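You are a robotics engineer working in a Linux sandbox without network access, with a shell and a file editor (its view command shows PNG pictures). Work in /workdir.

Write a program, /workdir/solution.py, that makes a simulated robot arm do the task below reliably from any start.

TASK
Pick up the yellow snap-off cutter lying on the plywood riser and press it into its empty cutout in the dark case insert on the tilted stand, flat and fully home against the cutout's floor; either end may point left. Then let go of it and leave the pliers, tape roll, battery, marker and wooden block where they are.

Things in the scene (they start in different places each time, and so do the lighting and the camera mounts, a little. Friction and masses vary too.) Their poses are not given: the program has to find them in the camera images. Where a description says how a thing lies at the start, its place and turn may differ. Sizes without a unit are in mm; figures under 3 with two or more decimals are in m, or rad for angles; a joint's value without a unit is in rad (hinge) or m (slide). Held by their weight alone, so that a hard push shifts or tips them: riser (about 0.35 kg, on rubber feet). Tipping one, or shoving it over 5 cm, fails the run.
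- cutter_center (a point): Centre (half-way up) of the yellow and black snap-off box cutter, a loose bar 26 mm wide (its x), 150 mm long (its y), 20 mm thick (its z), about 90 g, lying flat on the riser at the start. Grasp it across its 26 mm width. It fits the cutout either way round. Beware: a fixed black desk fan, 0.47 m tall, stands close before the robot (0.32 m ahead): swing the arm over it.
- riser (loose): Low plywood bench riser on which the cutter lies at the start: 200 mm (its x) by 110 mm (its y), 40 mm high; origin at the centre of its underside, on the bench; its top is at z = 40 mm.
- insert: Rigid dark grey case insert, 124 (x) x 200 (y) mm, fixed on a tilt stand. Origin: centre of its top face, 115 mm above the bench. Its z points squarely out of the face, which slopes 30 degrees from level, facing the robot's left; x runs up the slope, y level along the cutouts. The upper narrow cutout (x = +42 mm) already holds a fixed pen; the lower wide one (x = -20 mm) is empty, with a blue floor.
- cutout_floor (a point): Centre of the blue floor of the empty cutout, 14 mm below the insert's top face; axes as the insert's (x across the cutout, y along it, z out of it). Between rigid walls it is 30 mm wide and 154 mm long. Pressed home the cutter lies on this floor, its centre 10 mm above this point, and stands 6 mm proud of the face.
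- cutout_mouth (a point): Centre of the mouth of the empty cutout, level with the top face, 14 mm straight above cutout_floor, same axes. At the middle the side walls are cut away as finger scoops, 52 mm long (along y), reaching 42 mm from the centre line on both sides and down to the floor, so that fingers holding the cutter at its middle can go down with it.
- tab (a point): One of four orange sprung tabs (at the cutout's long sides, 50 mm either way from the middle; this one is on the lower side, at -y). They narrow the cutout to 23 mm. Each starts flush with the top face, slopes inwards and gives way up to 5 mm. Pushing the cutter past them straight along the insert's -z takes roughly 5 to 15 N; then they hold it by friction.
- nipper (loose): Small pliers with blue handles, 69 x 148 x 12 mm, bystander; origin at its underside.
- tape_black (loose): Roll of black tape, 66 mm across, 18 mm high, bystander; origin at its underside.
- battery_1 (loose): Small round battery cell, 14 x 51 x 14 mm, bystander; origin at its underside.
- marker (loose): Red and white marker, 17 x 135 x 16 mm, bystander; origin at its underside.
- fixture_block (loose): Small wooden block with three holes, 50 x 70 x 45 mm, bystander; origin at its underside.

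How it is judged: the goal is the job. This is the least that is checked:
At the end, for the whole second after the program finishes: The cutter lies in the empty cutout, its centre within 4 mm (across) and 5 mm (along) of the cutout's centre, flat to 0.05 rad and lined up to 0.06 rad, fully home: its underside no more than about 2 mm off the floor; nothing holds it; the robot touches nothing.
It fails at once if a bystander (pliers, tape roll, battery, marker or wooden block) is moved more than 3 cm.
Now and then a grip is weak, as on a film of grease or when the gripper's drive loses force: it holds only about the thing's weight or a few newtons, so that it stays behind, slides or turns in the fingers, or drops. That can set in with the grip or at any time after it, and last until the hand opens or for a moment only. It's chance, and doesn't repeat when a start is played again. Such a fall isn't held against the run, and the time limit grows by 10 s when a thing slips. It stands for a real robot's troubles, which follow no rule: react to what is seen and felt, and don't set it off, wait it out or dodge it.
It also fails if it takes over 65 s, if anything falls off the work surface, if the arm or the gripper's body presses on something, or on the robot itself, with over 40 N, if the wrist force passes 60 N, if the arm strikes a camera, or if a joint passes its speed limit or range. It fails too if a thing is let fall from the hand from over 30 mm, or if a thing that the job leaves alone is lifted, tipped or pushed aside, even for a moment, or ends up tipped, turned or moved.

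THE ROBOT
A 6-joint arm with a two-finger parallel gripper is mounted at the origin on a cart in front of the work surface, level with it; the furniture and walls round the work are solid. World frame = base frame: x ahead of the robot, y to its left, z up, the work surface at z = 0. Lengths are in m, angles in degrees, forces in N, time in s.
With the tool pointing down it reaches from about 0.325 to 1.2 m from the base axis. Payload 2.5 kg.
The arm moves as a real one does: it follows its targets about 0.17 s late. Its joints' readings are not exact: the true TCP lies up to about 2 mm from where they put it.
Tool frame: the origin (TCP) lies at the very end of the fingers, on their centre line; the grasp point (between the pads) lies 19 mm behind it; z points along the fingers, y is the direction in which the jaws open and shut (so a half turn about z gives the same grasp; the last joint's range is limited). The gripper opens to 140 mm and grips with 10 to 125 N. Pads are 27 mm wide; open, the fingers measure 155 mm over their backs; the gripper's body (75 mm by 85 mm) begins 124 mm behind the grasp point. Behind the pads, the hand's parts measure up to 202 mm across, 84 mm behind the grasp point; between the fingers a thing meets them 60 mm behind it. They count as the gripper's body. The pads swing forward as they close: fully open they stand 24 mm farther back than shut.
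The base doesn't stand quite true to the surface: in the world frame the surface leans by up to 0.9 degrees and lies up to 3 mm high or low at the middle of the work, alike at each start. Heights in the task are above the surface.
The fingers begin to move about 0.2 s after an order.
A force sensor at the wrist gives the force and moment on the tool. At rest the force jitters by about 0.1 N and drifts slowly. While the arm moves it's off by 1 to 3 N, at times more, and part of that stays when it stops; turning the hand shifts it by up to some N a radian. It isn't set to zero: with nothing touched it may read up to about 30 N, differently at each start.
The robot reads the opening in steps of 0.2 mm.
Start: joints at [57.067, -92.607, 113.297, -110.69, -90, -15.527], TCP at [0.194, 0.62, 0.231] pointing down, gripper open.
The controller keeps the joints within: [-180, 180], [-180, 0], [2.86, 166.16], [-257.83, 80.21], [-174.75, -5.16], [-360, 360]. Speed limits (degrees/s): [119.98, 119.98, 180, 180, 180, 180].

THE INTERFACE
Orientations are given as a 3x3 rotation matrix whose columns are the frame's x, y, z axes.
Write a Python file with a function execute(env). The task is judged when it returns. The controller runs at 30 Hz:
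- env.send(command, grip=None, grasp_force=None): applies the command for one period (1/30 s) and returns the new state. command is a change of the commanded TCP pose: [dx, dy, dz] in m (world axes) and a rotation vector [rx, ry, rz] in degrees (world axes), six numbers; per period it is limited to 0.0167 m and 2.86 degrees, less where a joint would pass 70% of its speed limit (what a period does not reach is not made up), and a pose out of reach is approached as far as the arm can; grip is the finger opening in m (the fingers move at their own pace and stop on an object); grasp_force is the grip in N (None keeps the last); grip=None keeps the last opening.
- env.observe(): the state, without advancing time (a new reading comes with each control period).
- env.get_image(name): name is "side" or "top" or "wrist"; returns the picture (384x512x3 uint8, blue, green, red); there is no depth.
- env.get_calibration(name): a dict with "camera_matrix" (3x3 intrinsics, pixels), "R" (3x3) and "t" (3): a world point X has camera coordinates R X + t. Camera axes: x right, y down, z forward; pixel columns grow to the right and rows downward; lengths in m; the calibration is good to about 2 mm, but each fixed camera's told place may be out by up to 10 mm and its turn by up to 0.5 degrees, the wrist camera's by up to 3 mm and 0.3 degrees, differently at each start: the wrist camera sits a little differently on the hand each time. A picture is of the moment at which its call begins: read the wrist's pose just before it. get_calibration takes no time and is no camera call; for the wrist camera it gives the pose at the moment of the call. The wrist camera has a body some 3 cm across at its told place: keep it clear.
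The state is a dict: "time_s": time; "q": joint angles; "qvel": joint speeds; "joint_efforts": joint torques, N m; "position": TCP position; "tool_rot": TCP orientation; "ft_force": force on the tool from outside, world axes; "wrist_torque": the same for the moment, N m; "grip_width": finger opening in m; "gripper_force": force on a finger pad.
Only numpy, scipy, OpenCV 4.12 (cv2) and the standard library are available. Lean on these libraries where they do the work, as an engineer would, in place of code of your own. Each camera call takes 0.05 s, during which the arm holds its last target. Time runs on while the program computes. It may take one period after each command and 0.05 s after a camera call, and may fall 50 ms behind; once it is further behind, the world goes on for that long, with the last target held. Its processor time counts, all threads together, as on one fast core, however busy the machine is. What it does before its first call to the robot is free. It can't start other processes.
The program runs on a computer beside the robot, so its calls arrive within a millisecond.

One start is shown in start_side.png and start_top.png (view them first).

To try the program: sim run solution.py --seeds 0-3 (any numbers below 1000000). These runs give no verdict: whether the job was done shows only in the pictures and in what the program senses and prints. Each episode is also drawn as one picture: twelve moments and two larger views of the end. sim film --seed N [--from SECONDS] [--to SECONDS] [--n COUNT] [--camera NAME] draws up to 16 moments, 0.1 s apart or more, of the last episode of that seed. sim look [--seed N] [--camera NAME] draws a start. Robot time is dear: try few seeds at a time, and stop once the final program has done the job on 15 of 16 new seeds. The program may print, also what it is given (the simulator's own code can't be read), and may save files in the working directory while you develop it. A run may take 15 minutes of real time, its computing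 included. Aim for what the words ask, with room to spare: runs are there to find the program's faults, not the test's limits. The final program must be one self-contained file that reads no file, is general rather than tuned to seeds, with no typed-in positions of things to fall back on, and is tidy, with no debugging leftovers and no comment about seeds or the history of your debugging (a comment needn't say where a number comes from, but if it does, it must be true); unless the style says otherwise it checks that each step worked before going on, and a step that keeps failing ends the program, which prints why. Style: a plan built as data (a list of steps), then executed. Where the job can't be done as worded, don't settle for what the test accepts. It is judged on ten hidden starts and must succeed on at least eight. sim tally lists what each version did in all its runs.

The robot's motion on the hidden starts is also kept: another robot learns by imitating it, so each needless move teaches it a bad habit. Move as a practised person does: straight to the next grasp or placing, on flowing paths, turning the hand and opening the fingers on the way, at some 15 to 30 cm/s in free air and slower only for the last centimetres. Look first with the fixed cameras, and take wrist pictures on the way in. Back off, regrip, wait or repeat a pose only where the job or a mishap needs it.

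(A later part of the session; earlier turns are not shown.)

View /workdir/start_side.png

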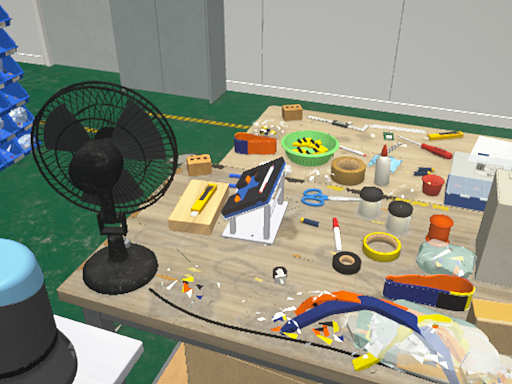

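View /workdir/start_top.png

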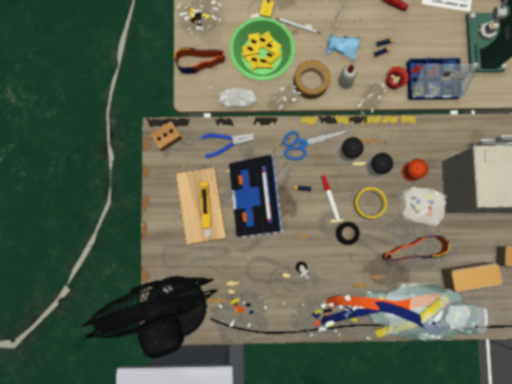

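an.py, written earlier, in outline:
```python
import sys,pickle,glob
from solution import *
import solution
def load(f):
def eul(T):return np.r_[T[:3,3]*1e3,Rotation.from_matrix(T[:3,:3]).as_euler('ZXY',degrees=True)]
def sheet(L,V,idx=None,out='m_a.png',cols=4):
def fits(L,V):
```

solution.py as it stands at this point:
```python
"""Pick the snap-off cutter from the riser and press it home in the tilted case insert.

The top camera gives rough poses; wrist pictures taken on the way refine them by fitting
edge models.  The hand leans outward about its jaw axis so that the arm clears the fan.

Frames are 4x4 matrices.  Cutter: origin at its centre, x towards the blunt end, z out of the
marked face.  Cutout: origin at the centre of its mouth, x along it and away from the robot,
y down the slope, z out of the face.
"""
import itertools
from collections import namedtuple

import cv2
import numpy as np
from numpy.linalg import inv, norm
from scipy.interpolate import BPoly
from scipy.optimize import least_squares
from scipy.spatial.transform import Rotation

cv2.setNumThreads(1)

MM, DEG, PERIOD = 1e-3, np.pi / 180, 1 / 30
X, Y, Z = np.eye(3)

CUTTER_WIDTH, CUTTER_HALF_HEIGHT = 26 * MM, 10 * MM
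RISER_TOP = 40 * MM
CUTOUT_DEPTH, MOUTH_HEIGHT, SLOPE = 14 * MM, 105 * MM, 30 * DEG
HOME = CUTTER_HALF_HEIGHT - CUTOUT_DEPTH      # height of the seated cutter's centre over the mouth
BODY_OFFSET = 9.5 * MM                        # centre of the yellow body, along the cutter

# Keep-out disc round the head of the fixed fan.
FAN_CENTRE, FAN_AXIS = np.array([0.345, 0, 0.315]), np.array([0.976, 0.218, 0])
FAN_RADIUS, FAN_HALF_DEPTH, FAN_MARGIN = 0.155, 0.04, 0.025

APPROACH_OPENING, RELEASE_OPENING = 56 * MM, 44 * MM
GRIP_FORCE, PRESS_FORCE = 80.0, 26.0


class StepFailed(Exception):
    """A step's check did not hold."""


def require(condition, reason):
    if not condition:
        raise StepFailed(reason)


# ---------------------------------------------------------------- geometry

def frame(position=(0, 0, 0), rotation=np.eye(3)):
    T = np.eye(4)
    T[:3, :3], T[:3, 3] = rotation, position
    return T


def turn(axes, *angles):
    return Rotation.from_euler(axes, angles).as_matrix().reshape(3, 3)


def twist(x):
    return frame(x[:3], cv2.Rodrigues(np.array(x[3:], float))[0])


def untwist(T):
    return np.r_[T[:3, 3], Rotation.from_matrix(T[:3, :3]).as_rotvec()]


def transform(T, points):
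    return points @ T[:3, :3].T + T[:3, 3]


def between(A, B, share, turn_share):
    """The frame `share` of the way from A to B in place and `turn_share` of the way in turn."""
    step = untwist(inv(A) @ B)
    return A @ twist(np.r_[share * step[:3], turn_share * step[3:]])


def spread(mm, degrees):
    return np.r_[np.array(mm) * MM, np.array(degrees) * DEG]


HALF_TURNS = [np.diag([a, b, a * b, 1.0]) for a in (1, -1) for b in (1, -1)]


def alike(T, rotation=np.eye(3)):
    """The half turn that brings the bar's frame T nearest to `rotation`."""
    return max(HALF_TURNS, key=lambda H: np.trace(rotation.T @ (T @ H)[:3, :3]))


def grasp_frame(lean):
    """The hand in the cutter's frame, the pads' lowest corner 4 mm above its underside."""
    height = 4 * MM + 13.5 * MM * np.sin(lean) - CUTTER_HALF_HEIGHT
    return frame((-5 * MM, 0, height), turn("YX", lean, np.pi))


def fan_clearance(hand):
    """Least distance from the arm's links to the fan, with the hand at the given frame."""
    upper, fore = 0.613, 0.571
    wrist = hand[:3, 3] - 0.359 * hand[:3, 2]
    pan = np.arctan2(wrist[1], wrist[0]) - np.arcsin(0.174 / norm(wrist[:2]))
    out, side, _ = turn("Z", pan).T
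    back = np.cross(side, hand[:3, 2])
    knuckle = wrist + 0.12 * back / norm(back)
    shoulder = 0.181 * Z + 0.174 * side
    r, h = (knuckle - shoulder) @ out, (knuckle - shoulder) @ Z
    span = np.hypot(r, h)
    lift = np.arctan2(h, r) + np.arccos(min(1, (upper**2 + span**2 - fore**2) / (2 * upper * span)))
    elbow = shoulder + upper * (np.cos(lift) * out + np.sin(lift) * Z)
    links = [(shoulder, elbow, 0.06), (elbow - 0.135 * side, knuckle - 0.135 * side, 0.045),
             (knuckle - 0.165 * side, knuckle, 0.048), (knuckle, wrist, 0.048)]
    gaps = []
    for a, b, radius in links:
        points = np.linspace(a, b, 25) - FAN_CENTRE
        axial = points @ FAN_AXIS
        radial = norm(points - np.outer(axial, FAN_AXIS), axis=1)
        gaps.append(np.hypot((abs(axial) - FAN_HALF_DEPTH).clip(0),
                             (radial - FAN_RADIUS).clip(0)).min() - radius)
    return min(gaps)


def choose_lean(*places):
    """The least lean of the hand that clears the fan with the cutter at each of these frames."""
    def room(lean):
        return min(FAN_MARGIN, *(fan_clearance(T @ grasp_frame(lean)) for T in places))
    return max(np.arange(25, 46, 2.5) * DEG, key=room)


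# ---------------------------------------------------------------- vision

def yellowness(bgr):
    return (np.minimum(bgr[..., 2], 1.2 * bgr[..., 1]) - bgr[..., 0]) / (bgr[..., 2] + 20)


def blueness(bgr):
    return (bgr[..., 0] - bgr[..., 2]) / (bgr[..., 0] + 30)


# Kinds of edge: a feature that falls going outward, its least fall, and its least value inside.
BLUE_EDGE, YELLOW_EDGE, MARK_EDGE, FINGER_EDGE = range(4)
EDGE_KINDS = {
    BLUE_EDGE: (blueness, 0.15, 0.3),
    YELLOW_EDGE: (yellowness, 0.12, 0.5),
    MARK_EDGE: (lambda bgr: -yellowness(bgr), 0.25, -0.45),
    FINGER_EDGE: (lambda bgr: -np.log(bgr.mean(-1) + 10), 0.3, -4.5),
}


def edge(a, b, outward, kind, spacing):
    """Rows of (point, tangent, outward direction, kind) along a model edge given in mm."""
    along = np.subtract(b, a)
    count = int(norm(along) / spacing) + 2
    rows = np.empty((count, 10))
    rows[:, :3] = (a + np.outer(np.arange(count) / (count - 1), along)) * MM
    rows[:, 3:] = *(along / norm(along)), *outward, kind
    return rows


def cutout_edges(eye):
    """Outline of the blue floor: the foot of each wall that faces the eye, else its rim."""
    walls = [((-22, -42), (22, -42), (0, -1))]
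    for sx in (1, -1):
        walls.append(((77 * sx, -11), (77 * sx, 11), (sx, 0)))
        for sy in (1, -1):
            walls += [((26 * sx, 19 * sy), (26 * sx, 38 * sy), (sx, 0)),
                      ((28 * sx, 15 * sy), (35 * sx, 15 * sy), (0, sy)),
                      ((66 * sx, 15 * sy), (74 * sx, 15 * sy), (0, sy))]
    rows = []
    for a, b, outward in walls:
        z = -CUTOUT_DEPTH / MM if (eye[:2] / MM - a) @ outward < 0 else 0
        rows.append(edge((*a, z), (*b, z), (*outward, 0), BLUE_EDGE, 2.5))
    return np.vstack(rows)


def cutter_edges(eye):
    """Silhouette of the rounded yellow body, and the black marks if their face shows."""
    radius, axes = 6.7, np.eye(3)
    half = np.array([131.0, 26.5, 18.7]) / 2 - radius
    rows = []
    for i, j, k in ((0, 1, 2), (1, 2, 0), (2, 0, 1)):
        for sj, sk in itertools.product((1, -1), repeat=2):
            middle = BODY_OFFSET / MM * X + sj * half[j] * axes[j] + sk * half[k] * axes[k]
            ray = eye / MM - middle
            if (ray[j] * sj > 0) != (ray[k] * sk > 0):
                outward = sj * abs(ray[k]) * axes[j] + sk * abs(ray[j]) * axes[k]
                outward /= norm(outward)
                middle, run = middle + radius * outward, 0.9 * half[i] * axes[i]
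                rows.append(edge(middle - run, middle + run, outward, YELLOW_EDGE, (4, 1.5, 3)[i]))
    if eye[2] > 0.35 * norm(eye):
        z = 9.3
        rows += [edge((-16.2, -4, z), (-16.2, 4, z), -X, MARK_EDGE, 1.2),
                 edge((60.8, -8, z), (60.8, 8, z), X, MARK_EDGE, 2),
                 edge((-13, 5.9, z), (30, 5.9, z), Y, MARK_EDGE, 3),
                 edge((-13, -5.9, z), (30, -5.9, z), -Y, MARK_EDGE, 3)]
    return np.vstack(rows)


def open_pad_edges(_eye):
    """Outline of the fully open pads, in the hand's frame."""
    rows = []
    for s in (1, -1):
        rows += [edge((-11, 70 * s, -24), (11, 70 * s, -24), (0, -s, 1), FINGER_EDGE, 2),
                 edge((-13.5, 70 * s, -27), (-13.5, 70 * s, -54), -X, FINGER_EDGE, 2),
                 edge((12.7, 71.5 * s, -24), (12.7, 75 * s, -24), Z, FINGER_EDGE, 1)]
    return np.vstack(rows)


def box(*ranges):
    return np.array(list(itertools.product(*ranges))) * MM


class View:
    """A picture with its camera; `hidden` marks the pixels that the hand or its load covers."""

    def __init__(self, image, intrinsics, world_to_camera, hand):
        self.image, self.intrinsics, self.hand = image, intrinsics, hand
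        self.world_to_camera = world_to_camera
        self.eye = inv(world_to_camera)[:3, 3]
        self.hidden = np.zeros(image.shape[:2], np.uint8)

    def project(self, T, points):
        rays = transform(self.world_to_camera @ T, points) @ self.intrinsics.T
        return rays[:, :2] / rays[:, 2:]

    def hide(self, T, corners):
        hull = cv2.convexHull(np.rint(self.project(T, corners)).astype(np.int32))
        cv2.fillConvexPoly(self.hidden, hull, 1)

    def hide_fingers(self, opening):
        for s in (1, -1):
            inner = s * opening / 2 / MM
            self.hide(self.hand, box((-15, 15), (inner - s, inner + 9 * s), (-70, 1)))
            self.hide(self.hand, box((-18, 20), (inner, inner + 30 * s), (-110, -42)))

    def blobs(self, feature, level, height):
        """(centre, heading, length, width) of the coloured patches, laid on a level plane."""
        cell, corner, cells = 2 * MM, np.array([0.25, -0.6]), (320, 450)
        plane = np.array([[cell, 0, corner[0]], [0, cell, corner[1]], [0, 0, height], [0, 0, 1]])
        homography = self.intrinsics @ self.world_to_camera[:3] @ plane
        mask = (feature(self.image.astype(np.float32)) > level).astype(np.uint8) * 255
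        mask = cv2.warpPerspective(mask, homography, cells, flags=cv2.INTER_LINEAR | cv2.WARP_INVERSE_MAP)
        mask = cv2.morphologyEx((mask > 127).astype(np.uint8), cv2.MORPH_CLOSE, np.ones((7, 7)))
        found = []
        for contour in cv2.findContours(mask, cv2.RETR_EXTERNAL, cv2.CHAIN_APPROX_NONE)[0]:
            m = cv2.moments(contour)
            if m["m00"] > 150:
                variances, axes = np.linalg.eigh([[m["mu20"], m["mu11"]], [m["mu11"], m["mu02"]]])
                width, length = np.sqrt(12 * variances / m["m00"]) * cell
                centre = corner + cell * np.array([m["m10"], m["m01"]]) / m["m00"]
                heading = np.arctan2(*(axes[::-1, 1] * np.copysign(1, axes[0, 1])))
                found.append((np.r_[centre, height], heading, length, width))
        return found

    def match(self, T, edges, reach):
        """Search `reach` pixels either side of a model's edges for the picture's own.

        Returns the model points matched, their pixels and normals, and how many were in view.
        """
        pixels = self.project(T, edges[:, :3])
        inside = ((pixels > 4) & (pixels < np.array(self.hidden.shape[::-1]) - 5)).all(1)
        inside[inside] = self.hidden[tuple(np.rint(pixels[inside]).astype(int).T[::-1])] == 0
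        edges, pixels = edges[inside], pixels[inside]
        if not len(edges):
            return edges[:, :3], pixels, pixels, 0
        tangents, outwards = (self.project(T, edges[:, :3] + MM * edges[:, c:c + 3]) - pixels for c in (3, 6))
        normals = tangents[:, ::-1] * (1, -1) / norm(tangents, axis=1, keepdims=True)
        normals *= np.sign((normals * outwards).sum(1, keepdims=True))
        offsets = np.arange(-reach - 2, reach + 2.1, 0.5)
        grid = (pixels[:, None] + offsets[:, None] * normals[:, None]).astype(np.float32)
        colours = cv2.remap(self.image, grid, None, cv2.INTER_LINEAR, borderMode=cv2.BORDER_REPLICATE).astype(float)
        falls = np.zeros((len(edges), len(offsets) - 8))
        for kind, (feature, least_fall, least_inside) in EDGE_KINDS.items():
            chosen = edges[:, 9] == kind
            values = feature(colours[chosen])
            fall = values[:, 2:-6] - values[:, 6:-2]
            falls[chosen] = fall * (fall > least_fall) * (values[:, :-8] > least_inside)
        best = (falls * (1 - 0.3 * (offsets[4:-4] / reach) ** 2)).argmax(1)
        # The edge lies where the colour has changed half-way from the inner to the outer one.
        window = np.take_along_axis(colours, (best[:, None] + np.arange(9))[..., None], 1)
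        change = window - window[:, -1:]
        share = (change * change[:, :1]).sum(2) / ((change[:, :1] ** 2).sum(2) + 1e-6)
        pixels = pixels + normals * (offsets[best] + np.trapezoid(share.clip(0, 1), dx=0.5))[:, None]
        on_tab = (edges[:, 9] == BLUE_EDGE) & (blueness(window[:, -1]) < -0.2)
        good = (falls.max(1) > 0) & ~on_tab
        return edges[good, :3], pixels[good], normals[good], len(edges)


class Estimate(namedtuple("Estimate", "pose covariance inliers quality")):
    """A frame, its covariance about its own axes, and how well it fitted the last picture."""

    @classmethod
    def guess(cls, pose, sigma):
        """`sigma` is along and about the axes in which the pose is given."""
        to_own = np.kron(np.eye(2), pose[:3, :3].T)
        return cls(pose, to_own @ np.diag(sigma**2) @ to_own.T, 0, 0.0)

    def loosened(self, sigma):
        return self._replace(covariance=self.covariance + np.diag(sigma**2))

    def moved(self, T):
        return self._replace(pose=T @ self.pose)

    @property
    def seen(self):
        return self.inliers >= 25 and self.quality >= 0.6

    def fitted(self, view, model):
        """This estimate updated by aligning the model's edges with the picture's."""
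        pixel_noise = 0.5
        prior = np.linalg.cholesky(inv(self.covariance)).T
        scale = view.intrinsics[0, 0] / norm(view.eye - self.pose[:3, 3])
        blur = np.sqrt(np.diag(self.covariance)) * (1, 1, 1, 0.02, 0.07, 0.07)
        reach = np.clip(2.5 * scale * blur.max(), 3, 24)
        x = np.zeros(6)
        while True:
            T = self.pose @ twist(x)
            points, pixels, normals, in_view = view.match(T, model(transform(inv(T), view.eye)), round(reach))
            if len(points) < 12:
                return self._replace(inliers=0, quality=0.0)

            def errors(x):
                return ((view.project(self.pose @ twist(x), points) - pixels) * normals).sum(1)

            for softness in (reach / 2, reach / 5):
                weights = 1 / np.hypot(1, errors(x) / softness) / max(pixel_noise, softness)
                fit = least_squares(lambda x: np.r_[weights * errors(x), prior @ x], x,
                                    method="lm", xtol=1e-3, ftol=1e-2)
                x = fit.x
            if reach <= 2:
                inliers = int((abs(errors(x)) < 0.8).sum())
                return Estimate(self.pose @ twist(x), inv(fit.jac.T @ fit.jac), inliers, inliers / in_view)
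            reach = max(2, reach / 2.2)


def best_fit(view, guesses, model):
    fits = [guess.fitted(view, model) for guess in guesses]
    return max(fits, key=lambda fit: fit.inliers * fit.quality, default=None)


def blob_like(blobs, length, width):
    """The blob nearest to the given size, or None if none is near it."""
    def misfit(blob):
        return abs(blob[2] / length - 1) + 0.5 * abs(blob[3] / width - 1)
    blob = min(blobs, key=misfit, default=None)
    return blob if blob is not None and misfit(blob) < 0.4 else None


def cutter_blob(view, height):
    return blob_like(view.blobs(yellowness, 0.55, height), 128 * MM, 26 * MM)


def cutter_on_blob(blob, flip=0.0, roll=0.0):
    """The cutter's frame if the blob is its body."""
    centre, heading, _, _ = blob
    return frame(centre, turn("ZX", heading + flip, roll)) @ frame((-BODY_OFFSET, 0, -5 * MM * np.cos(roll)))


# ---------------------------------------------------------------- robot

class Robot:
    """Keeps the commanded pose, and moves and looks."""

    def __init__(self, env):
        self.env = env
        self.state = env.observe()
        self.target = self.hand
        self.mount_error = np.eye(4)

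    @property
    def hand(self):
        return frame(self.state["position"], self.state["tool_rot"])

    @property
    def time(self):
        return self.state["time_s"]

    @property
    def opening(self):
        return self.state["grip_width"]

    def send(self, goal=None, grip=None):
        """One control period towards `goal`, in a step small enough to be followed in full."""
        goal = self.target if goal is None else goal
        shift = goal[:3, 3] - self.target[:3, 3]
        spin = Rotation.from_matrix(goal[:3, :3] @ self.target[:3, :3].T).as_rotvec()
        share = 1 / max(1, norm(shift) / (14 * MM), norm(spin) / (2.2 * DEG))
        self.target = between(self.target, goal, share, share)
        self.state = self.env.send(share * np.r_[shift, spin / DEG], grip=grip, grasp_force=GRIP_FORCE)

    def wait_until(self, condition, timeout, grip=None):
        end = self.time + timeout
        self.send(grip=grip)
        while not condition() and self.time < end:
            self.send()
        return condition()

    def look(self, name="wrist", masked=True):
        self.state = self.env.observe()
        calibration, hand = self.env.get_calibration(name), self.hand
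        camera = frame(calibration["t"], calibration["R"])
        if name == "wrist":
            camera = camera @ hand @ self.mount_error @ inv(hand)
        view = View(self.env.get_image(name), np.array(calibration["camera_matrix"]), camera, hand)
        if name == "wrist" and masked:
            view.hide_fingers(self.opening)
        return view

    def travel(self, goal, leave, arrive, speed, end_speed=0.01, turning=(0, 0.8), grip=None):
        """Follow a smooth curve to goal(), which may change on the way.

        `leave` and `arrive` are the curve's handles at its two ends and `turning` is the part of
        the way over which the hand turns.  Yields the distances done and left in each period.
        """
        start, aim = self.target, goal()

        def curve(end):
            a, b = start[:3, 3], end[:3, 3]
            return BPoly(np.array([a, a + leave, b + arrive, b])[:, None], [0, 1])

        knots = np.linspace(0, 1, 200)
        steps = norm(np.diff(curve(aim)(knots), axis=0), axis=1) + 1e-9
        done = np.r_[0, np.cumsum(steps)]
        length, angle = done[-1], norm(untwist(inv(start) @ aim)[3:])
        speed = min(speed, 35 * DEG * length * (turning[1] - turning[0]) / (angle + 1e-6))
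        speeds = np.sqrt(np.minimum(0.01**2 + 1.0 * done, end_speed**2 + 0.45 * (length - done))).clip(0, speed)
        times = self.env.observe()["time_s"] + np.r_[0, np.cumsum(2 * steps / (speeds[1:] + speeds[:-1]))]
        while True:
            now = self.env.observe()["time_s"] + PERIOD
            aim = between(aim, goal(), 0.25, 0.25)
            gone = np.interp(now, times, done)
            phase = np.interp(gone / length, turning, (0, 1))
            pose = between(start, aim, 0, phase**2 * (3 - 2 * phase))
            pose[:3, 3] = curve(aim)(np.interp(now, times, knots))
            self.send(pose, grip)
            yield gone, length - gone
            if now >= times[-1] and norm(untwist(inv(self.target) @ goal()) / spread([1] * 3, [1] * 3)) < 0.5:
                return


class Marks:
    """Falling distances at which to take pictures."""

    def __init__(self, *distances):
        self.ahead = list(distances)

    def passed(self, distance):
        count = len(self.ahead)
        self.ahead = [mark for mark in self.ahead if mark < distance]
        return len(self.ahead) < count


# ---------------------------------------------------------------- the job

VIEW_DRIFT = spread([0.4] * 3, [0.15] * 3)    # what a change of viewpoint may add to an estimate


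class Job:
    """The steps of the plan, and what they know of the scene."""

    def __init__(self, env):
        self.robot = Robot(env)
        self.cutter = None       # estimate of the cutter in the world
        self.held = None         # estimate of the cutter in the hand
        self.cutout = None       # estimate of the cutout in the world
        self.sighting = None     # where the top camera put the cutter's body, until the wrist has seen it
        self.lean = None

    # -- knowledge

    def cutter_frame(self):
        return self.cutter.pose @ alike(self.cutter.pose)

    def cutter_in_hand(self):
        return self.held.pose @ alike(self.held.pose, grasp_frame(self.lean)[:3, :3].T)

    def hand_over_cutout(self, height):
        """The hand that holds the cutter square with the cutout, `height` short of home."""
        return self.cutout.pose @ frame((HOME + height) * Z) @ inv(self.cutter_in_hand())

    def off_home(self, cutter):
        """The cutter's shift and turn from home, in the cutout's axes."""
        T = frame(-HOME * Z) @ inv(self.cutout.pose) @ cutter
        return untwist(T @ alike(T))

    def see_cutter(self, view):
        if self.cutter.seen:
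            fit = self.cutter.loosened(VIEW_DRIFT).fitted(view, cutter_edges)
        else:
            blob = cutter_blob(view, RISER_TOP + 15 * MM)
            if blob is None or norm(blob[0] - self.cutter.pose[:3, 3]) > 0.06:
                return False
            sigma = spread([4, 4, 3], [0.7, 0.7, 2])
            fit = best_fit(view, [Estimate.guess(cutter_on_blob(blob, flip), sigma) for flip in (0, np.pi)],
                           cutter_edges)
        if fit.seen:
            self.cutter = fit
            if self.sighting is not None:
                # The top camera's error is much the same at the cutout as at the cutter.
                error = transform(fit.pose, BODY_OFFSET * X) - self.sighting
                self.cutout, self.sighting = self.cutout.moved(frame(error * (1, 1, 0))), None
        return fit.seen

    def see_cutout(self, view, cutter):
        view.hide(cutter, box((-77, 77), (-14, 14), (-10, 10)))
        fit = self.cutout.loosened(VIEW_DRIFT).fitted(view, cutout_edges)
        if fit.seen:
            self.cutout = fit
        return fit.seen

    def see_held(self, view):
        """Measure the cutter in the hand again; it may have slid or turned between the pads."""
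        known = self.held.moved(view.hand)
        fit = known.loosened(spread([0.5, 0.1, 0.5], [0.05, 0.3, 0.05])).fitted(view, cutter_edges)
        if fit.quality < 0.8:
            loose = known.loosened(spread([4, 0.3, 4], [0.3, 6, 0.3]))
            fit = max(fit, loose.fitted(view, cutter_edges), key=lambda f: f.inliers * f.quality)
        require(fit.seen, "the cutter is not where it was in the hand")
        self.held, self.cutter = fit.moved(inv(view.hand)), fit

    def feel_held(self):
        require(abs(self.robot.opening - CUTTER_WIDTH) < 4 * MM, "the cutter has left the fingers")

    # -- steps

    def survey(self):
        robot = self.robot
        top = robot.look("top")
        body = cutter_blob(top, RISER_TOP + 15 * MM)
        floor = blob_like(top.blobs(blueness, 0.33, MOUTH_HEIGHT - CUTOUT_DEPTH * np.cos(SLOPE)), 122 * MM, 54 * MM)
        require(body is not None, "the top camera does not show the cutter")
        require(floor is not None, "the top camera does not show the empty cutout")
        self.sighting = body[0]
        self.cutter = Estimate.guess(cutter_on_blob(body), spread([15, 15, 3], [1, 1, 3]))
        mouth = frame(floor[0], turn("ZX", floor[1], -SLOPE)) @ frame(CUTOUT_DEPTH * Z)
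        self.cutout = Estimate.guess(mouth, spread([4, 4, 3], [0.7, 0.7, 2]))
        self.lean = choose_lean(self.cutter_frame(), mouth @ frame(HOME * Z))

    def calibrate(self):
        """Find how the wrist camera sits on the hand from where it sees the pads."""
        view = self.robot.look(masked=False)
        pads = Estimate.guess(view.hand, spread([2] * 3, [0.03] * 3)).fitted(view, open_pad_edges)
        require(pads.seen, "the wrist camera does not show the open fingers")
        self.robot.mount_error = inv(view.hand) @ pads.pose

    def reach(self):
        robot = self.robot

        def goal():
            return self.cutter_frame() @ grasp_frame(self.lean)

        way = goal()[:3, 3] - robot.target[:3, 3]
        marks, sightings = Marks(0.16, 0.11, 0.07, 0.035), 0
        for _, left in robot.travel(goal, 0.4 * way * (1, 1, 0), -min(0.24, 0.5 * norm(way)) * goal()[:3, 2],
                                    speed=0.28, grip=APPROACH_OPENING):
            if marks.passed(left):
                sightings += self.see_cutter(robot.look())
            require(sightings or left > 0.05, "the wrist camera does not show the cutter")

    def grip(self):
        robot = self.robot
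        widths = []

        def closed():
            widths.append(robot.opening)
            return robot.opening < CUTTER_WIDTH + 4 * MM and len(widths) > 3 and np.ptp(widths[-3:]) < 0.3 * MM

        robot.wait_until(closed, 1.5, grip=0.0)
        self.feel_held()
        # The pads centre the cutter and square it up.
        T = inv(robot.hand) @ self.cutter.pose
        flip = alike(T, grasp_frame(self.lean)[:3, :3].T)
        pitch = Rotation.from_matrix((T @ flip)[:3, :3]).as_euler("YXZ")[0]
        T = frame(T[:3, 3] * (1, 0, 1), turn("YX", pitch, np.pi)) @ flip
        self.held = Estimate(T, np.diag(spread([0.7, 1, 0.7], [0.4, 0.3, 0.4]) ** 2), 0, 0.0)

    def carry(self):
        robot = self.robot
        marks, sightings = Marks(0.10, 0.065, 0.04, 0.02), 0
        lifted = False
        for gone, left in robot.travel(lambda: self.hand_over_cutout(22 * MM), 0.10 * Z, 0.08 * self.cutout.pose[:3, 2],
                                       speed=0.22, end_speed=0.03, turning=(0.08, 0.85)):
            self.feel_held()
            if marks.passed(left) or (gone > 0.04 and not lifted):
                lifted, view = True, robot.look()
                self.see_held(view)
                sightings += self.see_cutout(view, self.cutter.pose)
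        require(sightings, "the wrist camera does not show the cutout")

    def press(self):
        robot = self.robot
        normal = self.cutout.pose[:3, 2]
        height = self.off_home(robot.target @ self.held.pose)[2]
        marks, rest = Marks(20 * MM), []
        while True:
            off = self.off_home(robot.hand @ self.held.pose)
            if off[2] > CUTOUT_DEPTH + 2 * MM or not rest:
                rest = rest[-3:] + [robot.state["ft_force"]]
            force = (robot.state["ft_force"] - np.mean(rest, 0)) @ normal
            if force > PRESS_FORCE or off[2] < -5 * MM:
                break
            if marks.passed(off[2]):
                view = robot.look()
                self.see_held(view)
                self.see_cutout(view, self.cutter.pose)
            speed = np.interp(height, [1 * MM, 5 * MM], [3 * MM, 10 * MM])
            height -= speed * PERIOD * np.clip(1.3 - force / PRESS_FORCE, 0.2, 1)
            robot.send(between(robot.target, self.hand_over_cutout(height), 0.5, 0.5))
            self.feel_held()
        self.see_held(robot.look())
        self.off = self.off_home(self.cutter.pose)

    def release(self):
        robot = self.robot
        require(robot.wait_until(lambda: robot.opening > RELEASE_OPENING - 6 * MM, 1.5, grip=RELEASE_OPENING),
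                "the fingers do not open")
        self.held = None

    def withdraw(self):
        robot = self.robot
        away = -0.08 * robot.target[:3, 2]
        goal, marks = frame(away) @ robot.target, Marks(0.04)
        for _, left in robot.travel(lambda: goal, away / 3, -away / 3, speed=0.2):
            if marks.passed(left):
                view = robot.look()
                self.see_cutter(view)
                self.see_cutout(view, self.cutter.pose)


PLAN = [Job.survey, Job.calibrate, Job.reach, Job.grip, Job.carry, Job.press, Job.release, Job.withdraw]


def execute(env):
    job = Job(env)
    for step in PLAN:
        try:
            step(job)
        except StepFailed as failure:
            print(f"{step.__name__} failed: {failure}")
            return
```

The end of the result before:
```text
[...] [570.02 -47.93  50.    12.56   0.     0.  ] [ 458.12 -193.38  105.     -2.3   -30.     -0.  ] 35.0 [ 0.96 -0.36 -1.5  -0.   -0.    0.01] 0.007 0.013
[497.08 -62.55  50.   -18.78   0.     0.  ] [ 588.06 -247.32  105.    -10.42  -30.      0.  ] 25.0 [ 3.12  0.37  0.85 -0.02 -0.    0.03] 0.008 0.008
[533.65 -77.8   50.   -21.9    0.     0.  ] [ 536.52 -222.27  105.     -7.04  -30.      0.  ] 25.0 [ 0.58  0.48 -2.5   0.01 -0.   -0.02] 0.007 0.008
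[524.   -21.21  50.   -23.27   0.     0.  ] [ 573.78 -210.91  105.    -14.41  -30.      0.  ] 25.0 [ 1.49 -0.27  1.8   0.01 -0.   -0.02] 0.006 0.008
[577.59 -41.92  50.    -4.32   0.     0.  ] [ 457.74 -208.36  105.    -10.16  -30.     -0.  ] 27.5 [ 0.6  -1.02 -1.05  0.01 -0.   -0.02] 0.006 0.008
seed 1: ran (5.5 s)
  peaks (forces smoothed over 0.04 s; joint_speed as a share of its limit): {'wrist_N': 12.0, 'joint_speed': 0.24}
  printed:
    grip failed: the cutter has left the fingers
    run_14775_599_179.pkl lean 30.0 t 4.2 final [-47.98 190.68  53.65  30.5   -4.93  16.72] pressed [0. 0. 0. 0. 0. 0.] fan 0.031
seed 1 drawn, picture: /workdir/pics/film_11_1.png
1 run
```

```bash
cd /workdir; python3 an.py 14775 3.2 4.3 1
```

View /workdir/m_a.png

View /workdir/pics/film_11_1.png

```text
1 0.05 open_p 66 1.00 [ 192.05  620.58  231.93 -107.39   -0.01  180.  ] d [-0.4  -2.39 -0.7   0.01 -0.   -0.01] sd [0.06 0.05 0.15 0.03 0.03 0.03] 9ms
2 2.63 cutter 63 0.48 [534.9    6.07  50.88  22.05  -0.06  -0.09] d [ 0.75  0.91  0.88 -0.06 -0.09 -0.08] sd [0.85 0.61 1.36 0.54 0.52 0.27] 12ms
2 2.63 cutter 63 0.48 [ 552.5    13.18   50.87 -157.96    0.07    0.06] d [-0.73 -0.87  0.87  0.07  0.06 -0.09] sd [0.82 0.66 1.47 0.54 0.51 0.26] 12ms
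3 2.82 cutter 65 0.50 [534.67   5.83  51.01  22.05   0.03   0.05] d [1.31 0.78 1.01 0.03 0.05 0.12] sd [0.89 0.43 1.3  0.54 0.5  0.2 ] 12ms
3 2.82 cutter 63 0.48 [ 552.25   12.94   50.95 -157.95   -0.04   -0.06] d [-1.28 -0.8   0.95 -0.04 -0.06  0.12] sd [0.87 0.47 1.42 0.55 0.48 0.2 ] 8ms
4 3.03 cutter 102 0.86 [535.3    6.24  52.47  22.23   0.5   -0.57] d [-1.41  0.45  2.47  0.5  -0.57  0.88] sd [0.54 0.12 0.64 0.4  0.39 0.11] 12ms
4 3.03 cutter 97 0.89 [ 552.9    13.52   53.17 -157.81   -0.47    0.14] d [ 1.37 -0.82  3.17 -0.47  0.13  0.84] sd [0.53 0.14 0.82 0.4  0.57 0.12] 8ms
5 3.25 cutter 116 0.97 [535.32   5.97  52.66  22.22   0.65  -0.53] d [-0.08 -0.26  0.19  0.15  0.04 -0.02] sd [0.35 0.05 0.39 0.3  0.18 0.07] 7ms
3.22 [543.52  18.12  85.2 ] [546.15  37.09 107.09] [0. 0. 0.] [0. 0. 0.] 56.1 0
3.25 [542.64  15.72  81.69] [545.69  32.97 102.31] [-0.35  0.3  -0.4 ] [-0.05 -0.    0.03] 56.1 0
3.33 [539.64  11.99  73.58] [544.26  24.04  91.73] [-1.55 -1.45 -1.21] [-0.13 -0.03  0.07] 56.1 0
3.37 [538.64  10.47  70.8 ] [543.61  21.45  88.39] [-1.35 -0.65  0.59] [-0.05  0.04  0.01] 56.1 0
3.40 [537.62   9.21  68.18] [542.97  19.01  85.04] [-0.08 -1.06  1.33] [-0.06 -0.01  0.04] 56.1 0
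3.43 [536.62   8.17  65.8 ] [542.05  16.75  81.44] [-0.25 -0.88  1.3 ] [-0.06 -0.01  0.03] 56.1 0
3.47 [535.67   7.32  63.63] [540.94  14.7   77.95] [-0.9  -0.58  0.72] [-0.06 -0.    0.03] 56.1 0
3.50 [534.76   6.6   61.63] [539.81  12.91  74.69] [-1.4  -0.61  0.18] [-0.06  0.01  0.03] 56.1 0
3.53 [533.9    5.99  59.82] [538.69  11.36  71.69] [-2.56 -0.68  0.24] [-0.05  0.02  0.02] 56.1 0
3.57 [533.18   5.52  58.33] [537.63  10.05  68.96] [-1.56 -0.78 -0.5 ] [-0.06  0.01  0.01] 56.1 0
3.60 [532.48   5.1   56.91] [536.65   8.92  66.48] [-0.93 -0.71 -0.43] [-0.05  0.02  0.02] 56.1 0
3.63 [532.     4.82  55.95] [535.69   7.96  64.26] [-0.6 -0.6 -0.3] [-0.05  0.02  0.01] 56.1 0
3.67 [531.63   4.61  55.22] [534.93   7.15  62.33] [-1.26 -0.39  0.05] [-0.05  0.02  0.01] 56.1 0
3.70 [531.25   4.41  54.48] [534.1    6.49  60.55] [-1.11 -0.78 -0.12] [-0.04  0.02  0.01] 56.1 0
3.73 [530.87   4.23  53.74] [533.34   5.96  59.05] [-0.79 -0.27  0.21] [-0.04  0.02  0.  ] 56.1 0
3.77 [530.67   4.12  53.35] [532.74   5.52  57.75] [-0.76 -0.13  0.3 ] [-0.05  0.04  0.01] 56.1 0
3.80 [530.67   4.12  53.35] [532.25   5.13  56.66] [-0.51 -0.47  0.63] [-0.04  0.03 -0.  ] 56.1 0
3.83 [530.67   4.12  53.35] [531.77   4.86  55.74] [-1.02 -0.35  0.27] [-0.04  0.03  0.  ] 56.1 0
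3.87 [530.67   4.12  53.35] [531.39   4.66  54.99] [-1.14 -0.39  0.21] [-0.04  0.03 -0.01] 56.1 0
3.90 [530.67   4.12  53.35] [531.14   4.48  54.47] [-1.24 -0.32  0.55] [-0.04  0.03  0.  ] 56.1 0
3.93 [530.67   4.12  53.35] [530.97   4.36  54.11] [-1.27 -0.32  0.31] [-0.04  0.04  0.01] 56.1 0
3.97 [530.67   4.12  53.35] [530.83   4.29  53.85] [-0.89 -0.3   0.45] [-0.04  0.03 -0.  ] 56.1 0
4.00 [530.67   4.12  53.35] [530.75   4.24  53.7 ] [-0.97 -0.3   0.63] [-0.03  0.03  0.01] 50.2 0
4.03 [530.67   4.12  53.35] [530.75   4.19  53.59] [-0.91 -0.32  0.7 ] [-0.03  0.03  0.01] 41.9 0
4.07 [530.67   4.12  53.35] [530.68   4.18  53.48] [-0.76 -0.19  0.85] [-0.03  0.04 -0.01] 33.7 0
4.10 [530.67   4.12  53.35] [530.7    4.18  53.44] [ 1.29 -4.45  9.07] [-0.95  0.92  0.31] 25.4 7
4.13 [530.67   4.12  53.35] [531.01   4.11  53.83] [-1.77  0.86 12.26] [-0.2   2.36 -0.35] 21.3 79
4.17 [530.67   4.12  53.35] [531.02   4.1   53.85] [-1.75  1.83 11.5 ] [ 0.02  2.04 -0.4 ] 21.3 79
4.20 [530.67   4.12  53.35] [531.02   4.1   53.84] [-1.73  1.87 12.06] [ 0.04  2.16 -0.42] 21.3 79
```

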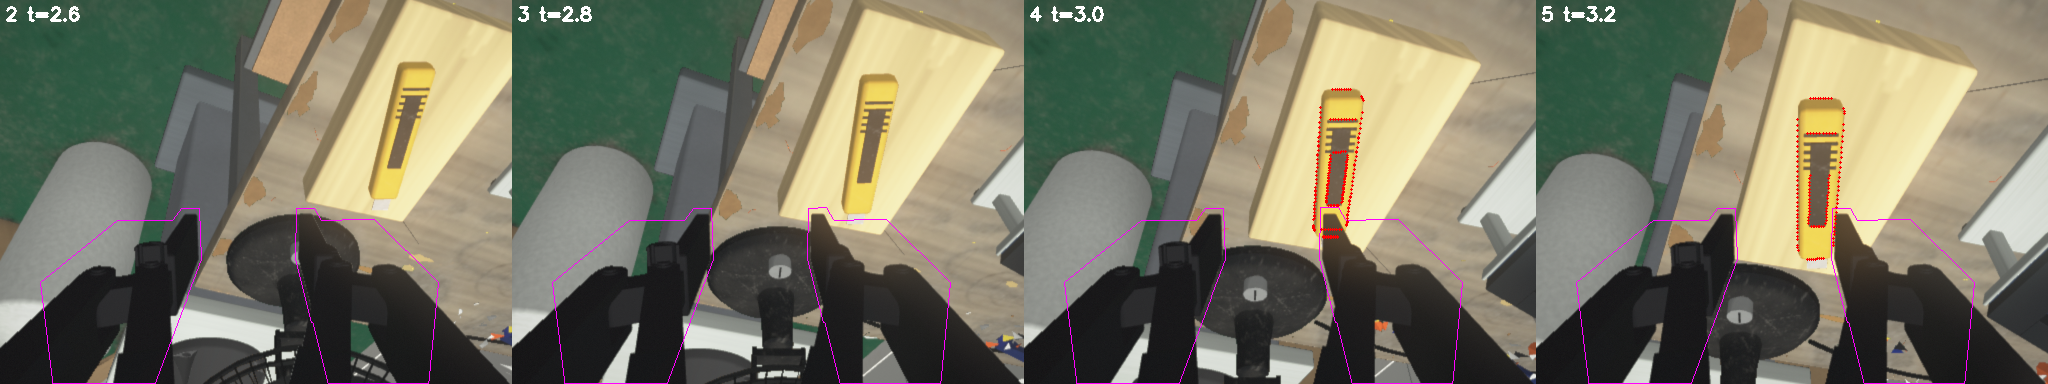

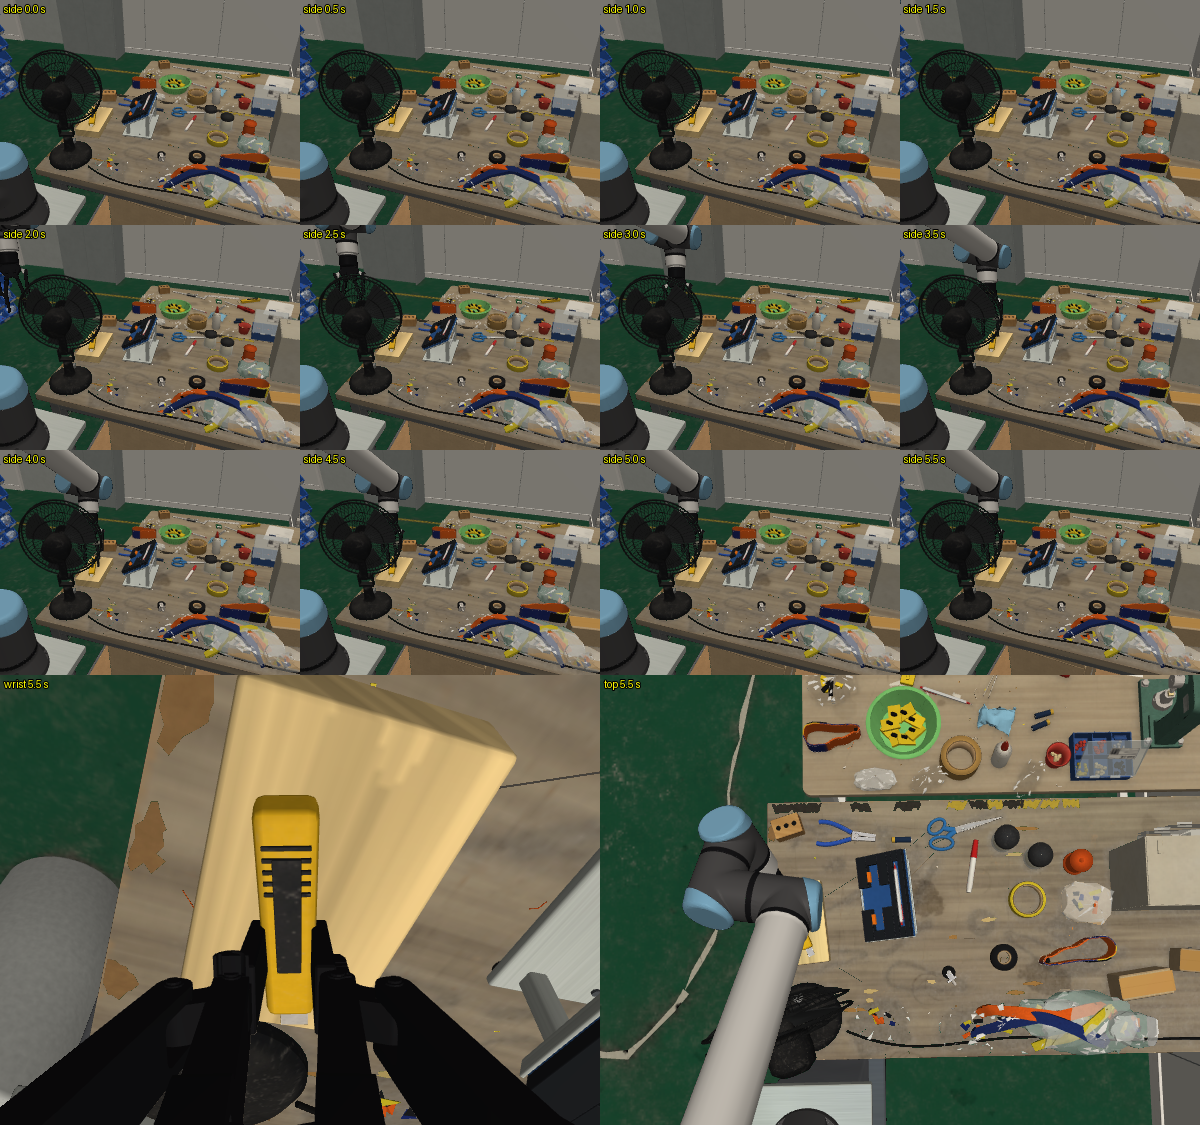

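```bash
cd /workdir; python3 - <<'E'
s=open('solution.py').read()
s=s.replace('''    MARK_EDGE: (lambda bgr: -yellowness(bgr), 0.25, -0.45),
    FINGER_EDGE: (lambda bgr: -np.log(bgr.mean(-1) + 10), 0.3, -4.5),
''','''    DARK_EDGE: (darkness, 0.3, -5.0),
''').replace("BLUE_EDGE, YELLOW_EDGE, MARK_EDGE, FINGER_EDGE = range(4)","BLUE_EDGE, YELLOW_EDGE, DARK_EDGE = range(3)").replace('MARK_EDGE','DARK_EDGE').replace('FINGER_EDGE','DARK_EDGE')
s=s.replace('''# Kinds of edge''','''def darkness(bgr):
    return -np.log(bgr[..., 1] + 10)


# Kinds of edge''')
s=s.replace('''def best_fit(view, guesses, model):
    fits = [guess.fitted(view, model) for guess in guesses]
    return max(fits, key=lambda fit: fit.inliers * fit.quality, default=None)
''','''def best_cutter_fit(view, guesses):
    """The best of the fitted guesses; the blade and the black marks tell one end from the other."""
    def colours(T, start, end, z):
        pixels = view.project(T, np.linspace((start, 0, z), (end, 0, z), 6) * MM).astype(np.float32)
        return cv2.remap(view.image, pixels[None], None, cv2.INTER_LINEAR)[0].astype(float)

    def merit(fit):
        blade = colours(fit.pose, -72, -64, 0)
        likeness = np.mean((abs(yellowness(blade)) < 0.1) & (blade[:, 1] > 110))
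        if marks_face(transform(inv(fit.pose), view.eye)):
            contrast = darkness(colours(fit.pose, 40, 52, 9.3)) - darkness(colours(fit.pose, -33, -21, 9.3))
            likeness += 2 * np.mean(contrast > 0.3) - 1
        return fit.inliers * fit.quality * (3 + likeness)

    return max((guess.fitted(view, cutter_edges) for guess in guesses), key=merit)
''')
s=s.replace("    if eye[2] > 0.35 * norm(eye):\n","    if marks_face(eye):\n").replace('''def cutter_edges(eye):''','''def marks_face(eye):
    return eye[2] > 0.25 * norm(eye)


def cutter_edges(eye):''')
s=s.replace('''best_fit(view, [Estimate.guess(cutter_on_blob(blob, flip), sigma) for flip in (0, np.pi)],
                           cutter_edges)''','''best_cutter_fit(view, [Estimate.guess(cutter_on_blob(blob, flip), sigma) for flip in (0, np.pi)])''')
s=s.replace("np.array([a, a + leave, b + arrive, b])","np.array([a, a + leave / 2, a + leave, b + arrive, b + arrive / 2, b])")
s=s.replace("require(abs(self.robot.opening - CUTTER_WIDTH) < 4 * MM,","require(17 * MM < self.robot.opening < CUTTER_WIDTH + 4 * MM,")
s=s.replace("GRIP_FORCE, PRESS_FORCE = 80.0","GRIP_FORCE, PRESS_FORCE = 60.0")
open('solution.py','w').write(s)
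E
python3 - <<'E'
from an import *
L,V=load(glob.glob('d/run_14775*')[0])
for v in V[2:]:
    b=cutter_blob(v,.055);G=[Estimate.guess(cutter_on_blob(b,f),spread([4,4,3],[.7,.7,2])) for f in (0,np.pi)]
    print([g.fitted(v,cutter_edges)[2:] for g in G],eul(best_cutter_fit(v,G).pose))
E
cat solution.py hook.py > dev.py && sim run dev.py --seeds 1
```

```text
[(98, 0.7538461538461538), (80, 0.6153846153846154)] [535.02   6.18  51.09  22.11   0.01  -0.22]
[(101, 0.7769230769230769), (83, 0.6384615384615384)] [534.88   6.02  51.38  22.12   0.18  -0.16]
[(114, 0.957983193277311), (99, 0.908256880733945)] [535.3    6.24  52.47  22.23   0.54  -0.57]
[(119, 1.0), (102, 0.85)] [535.32   5.97  52.69  22.22   0.58  -0.55]
seed 1: ran (11.57 s)
  peaks (forces smoothed over 0.04 s; joint_speed as a share of its limit): {'wrist_N': 38.76, 'joint_speed': 0.29}
  printed:
    run_14831_598_181.pkl lean 30.0 t 10.3 final [ -5.47   0.33   0.27   0.08 -14.29   0.2 ] pressed [ -6.28  -0.02  -0.02   0.1  -14.08   0.01] fan 0.032
seed 1 drawn, picture: /workdir/pics/film_12_1.png
1 run
```

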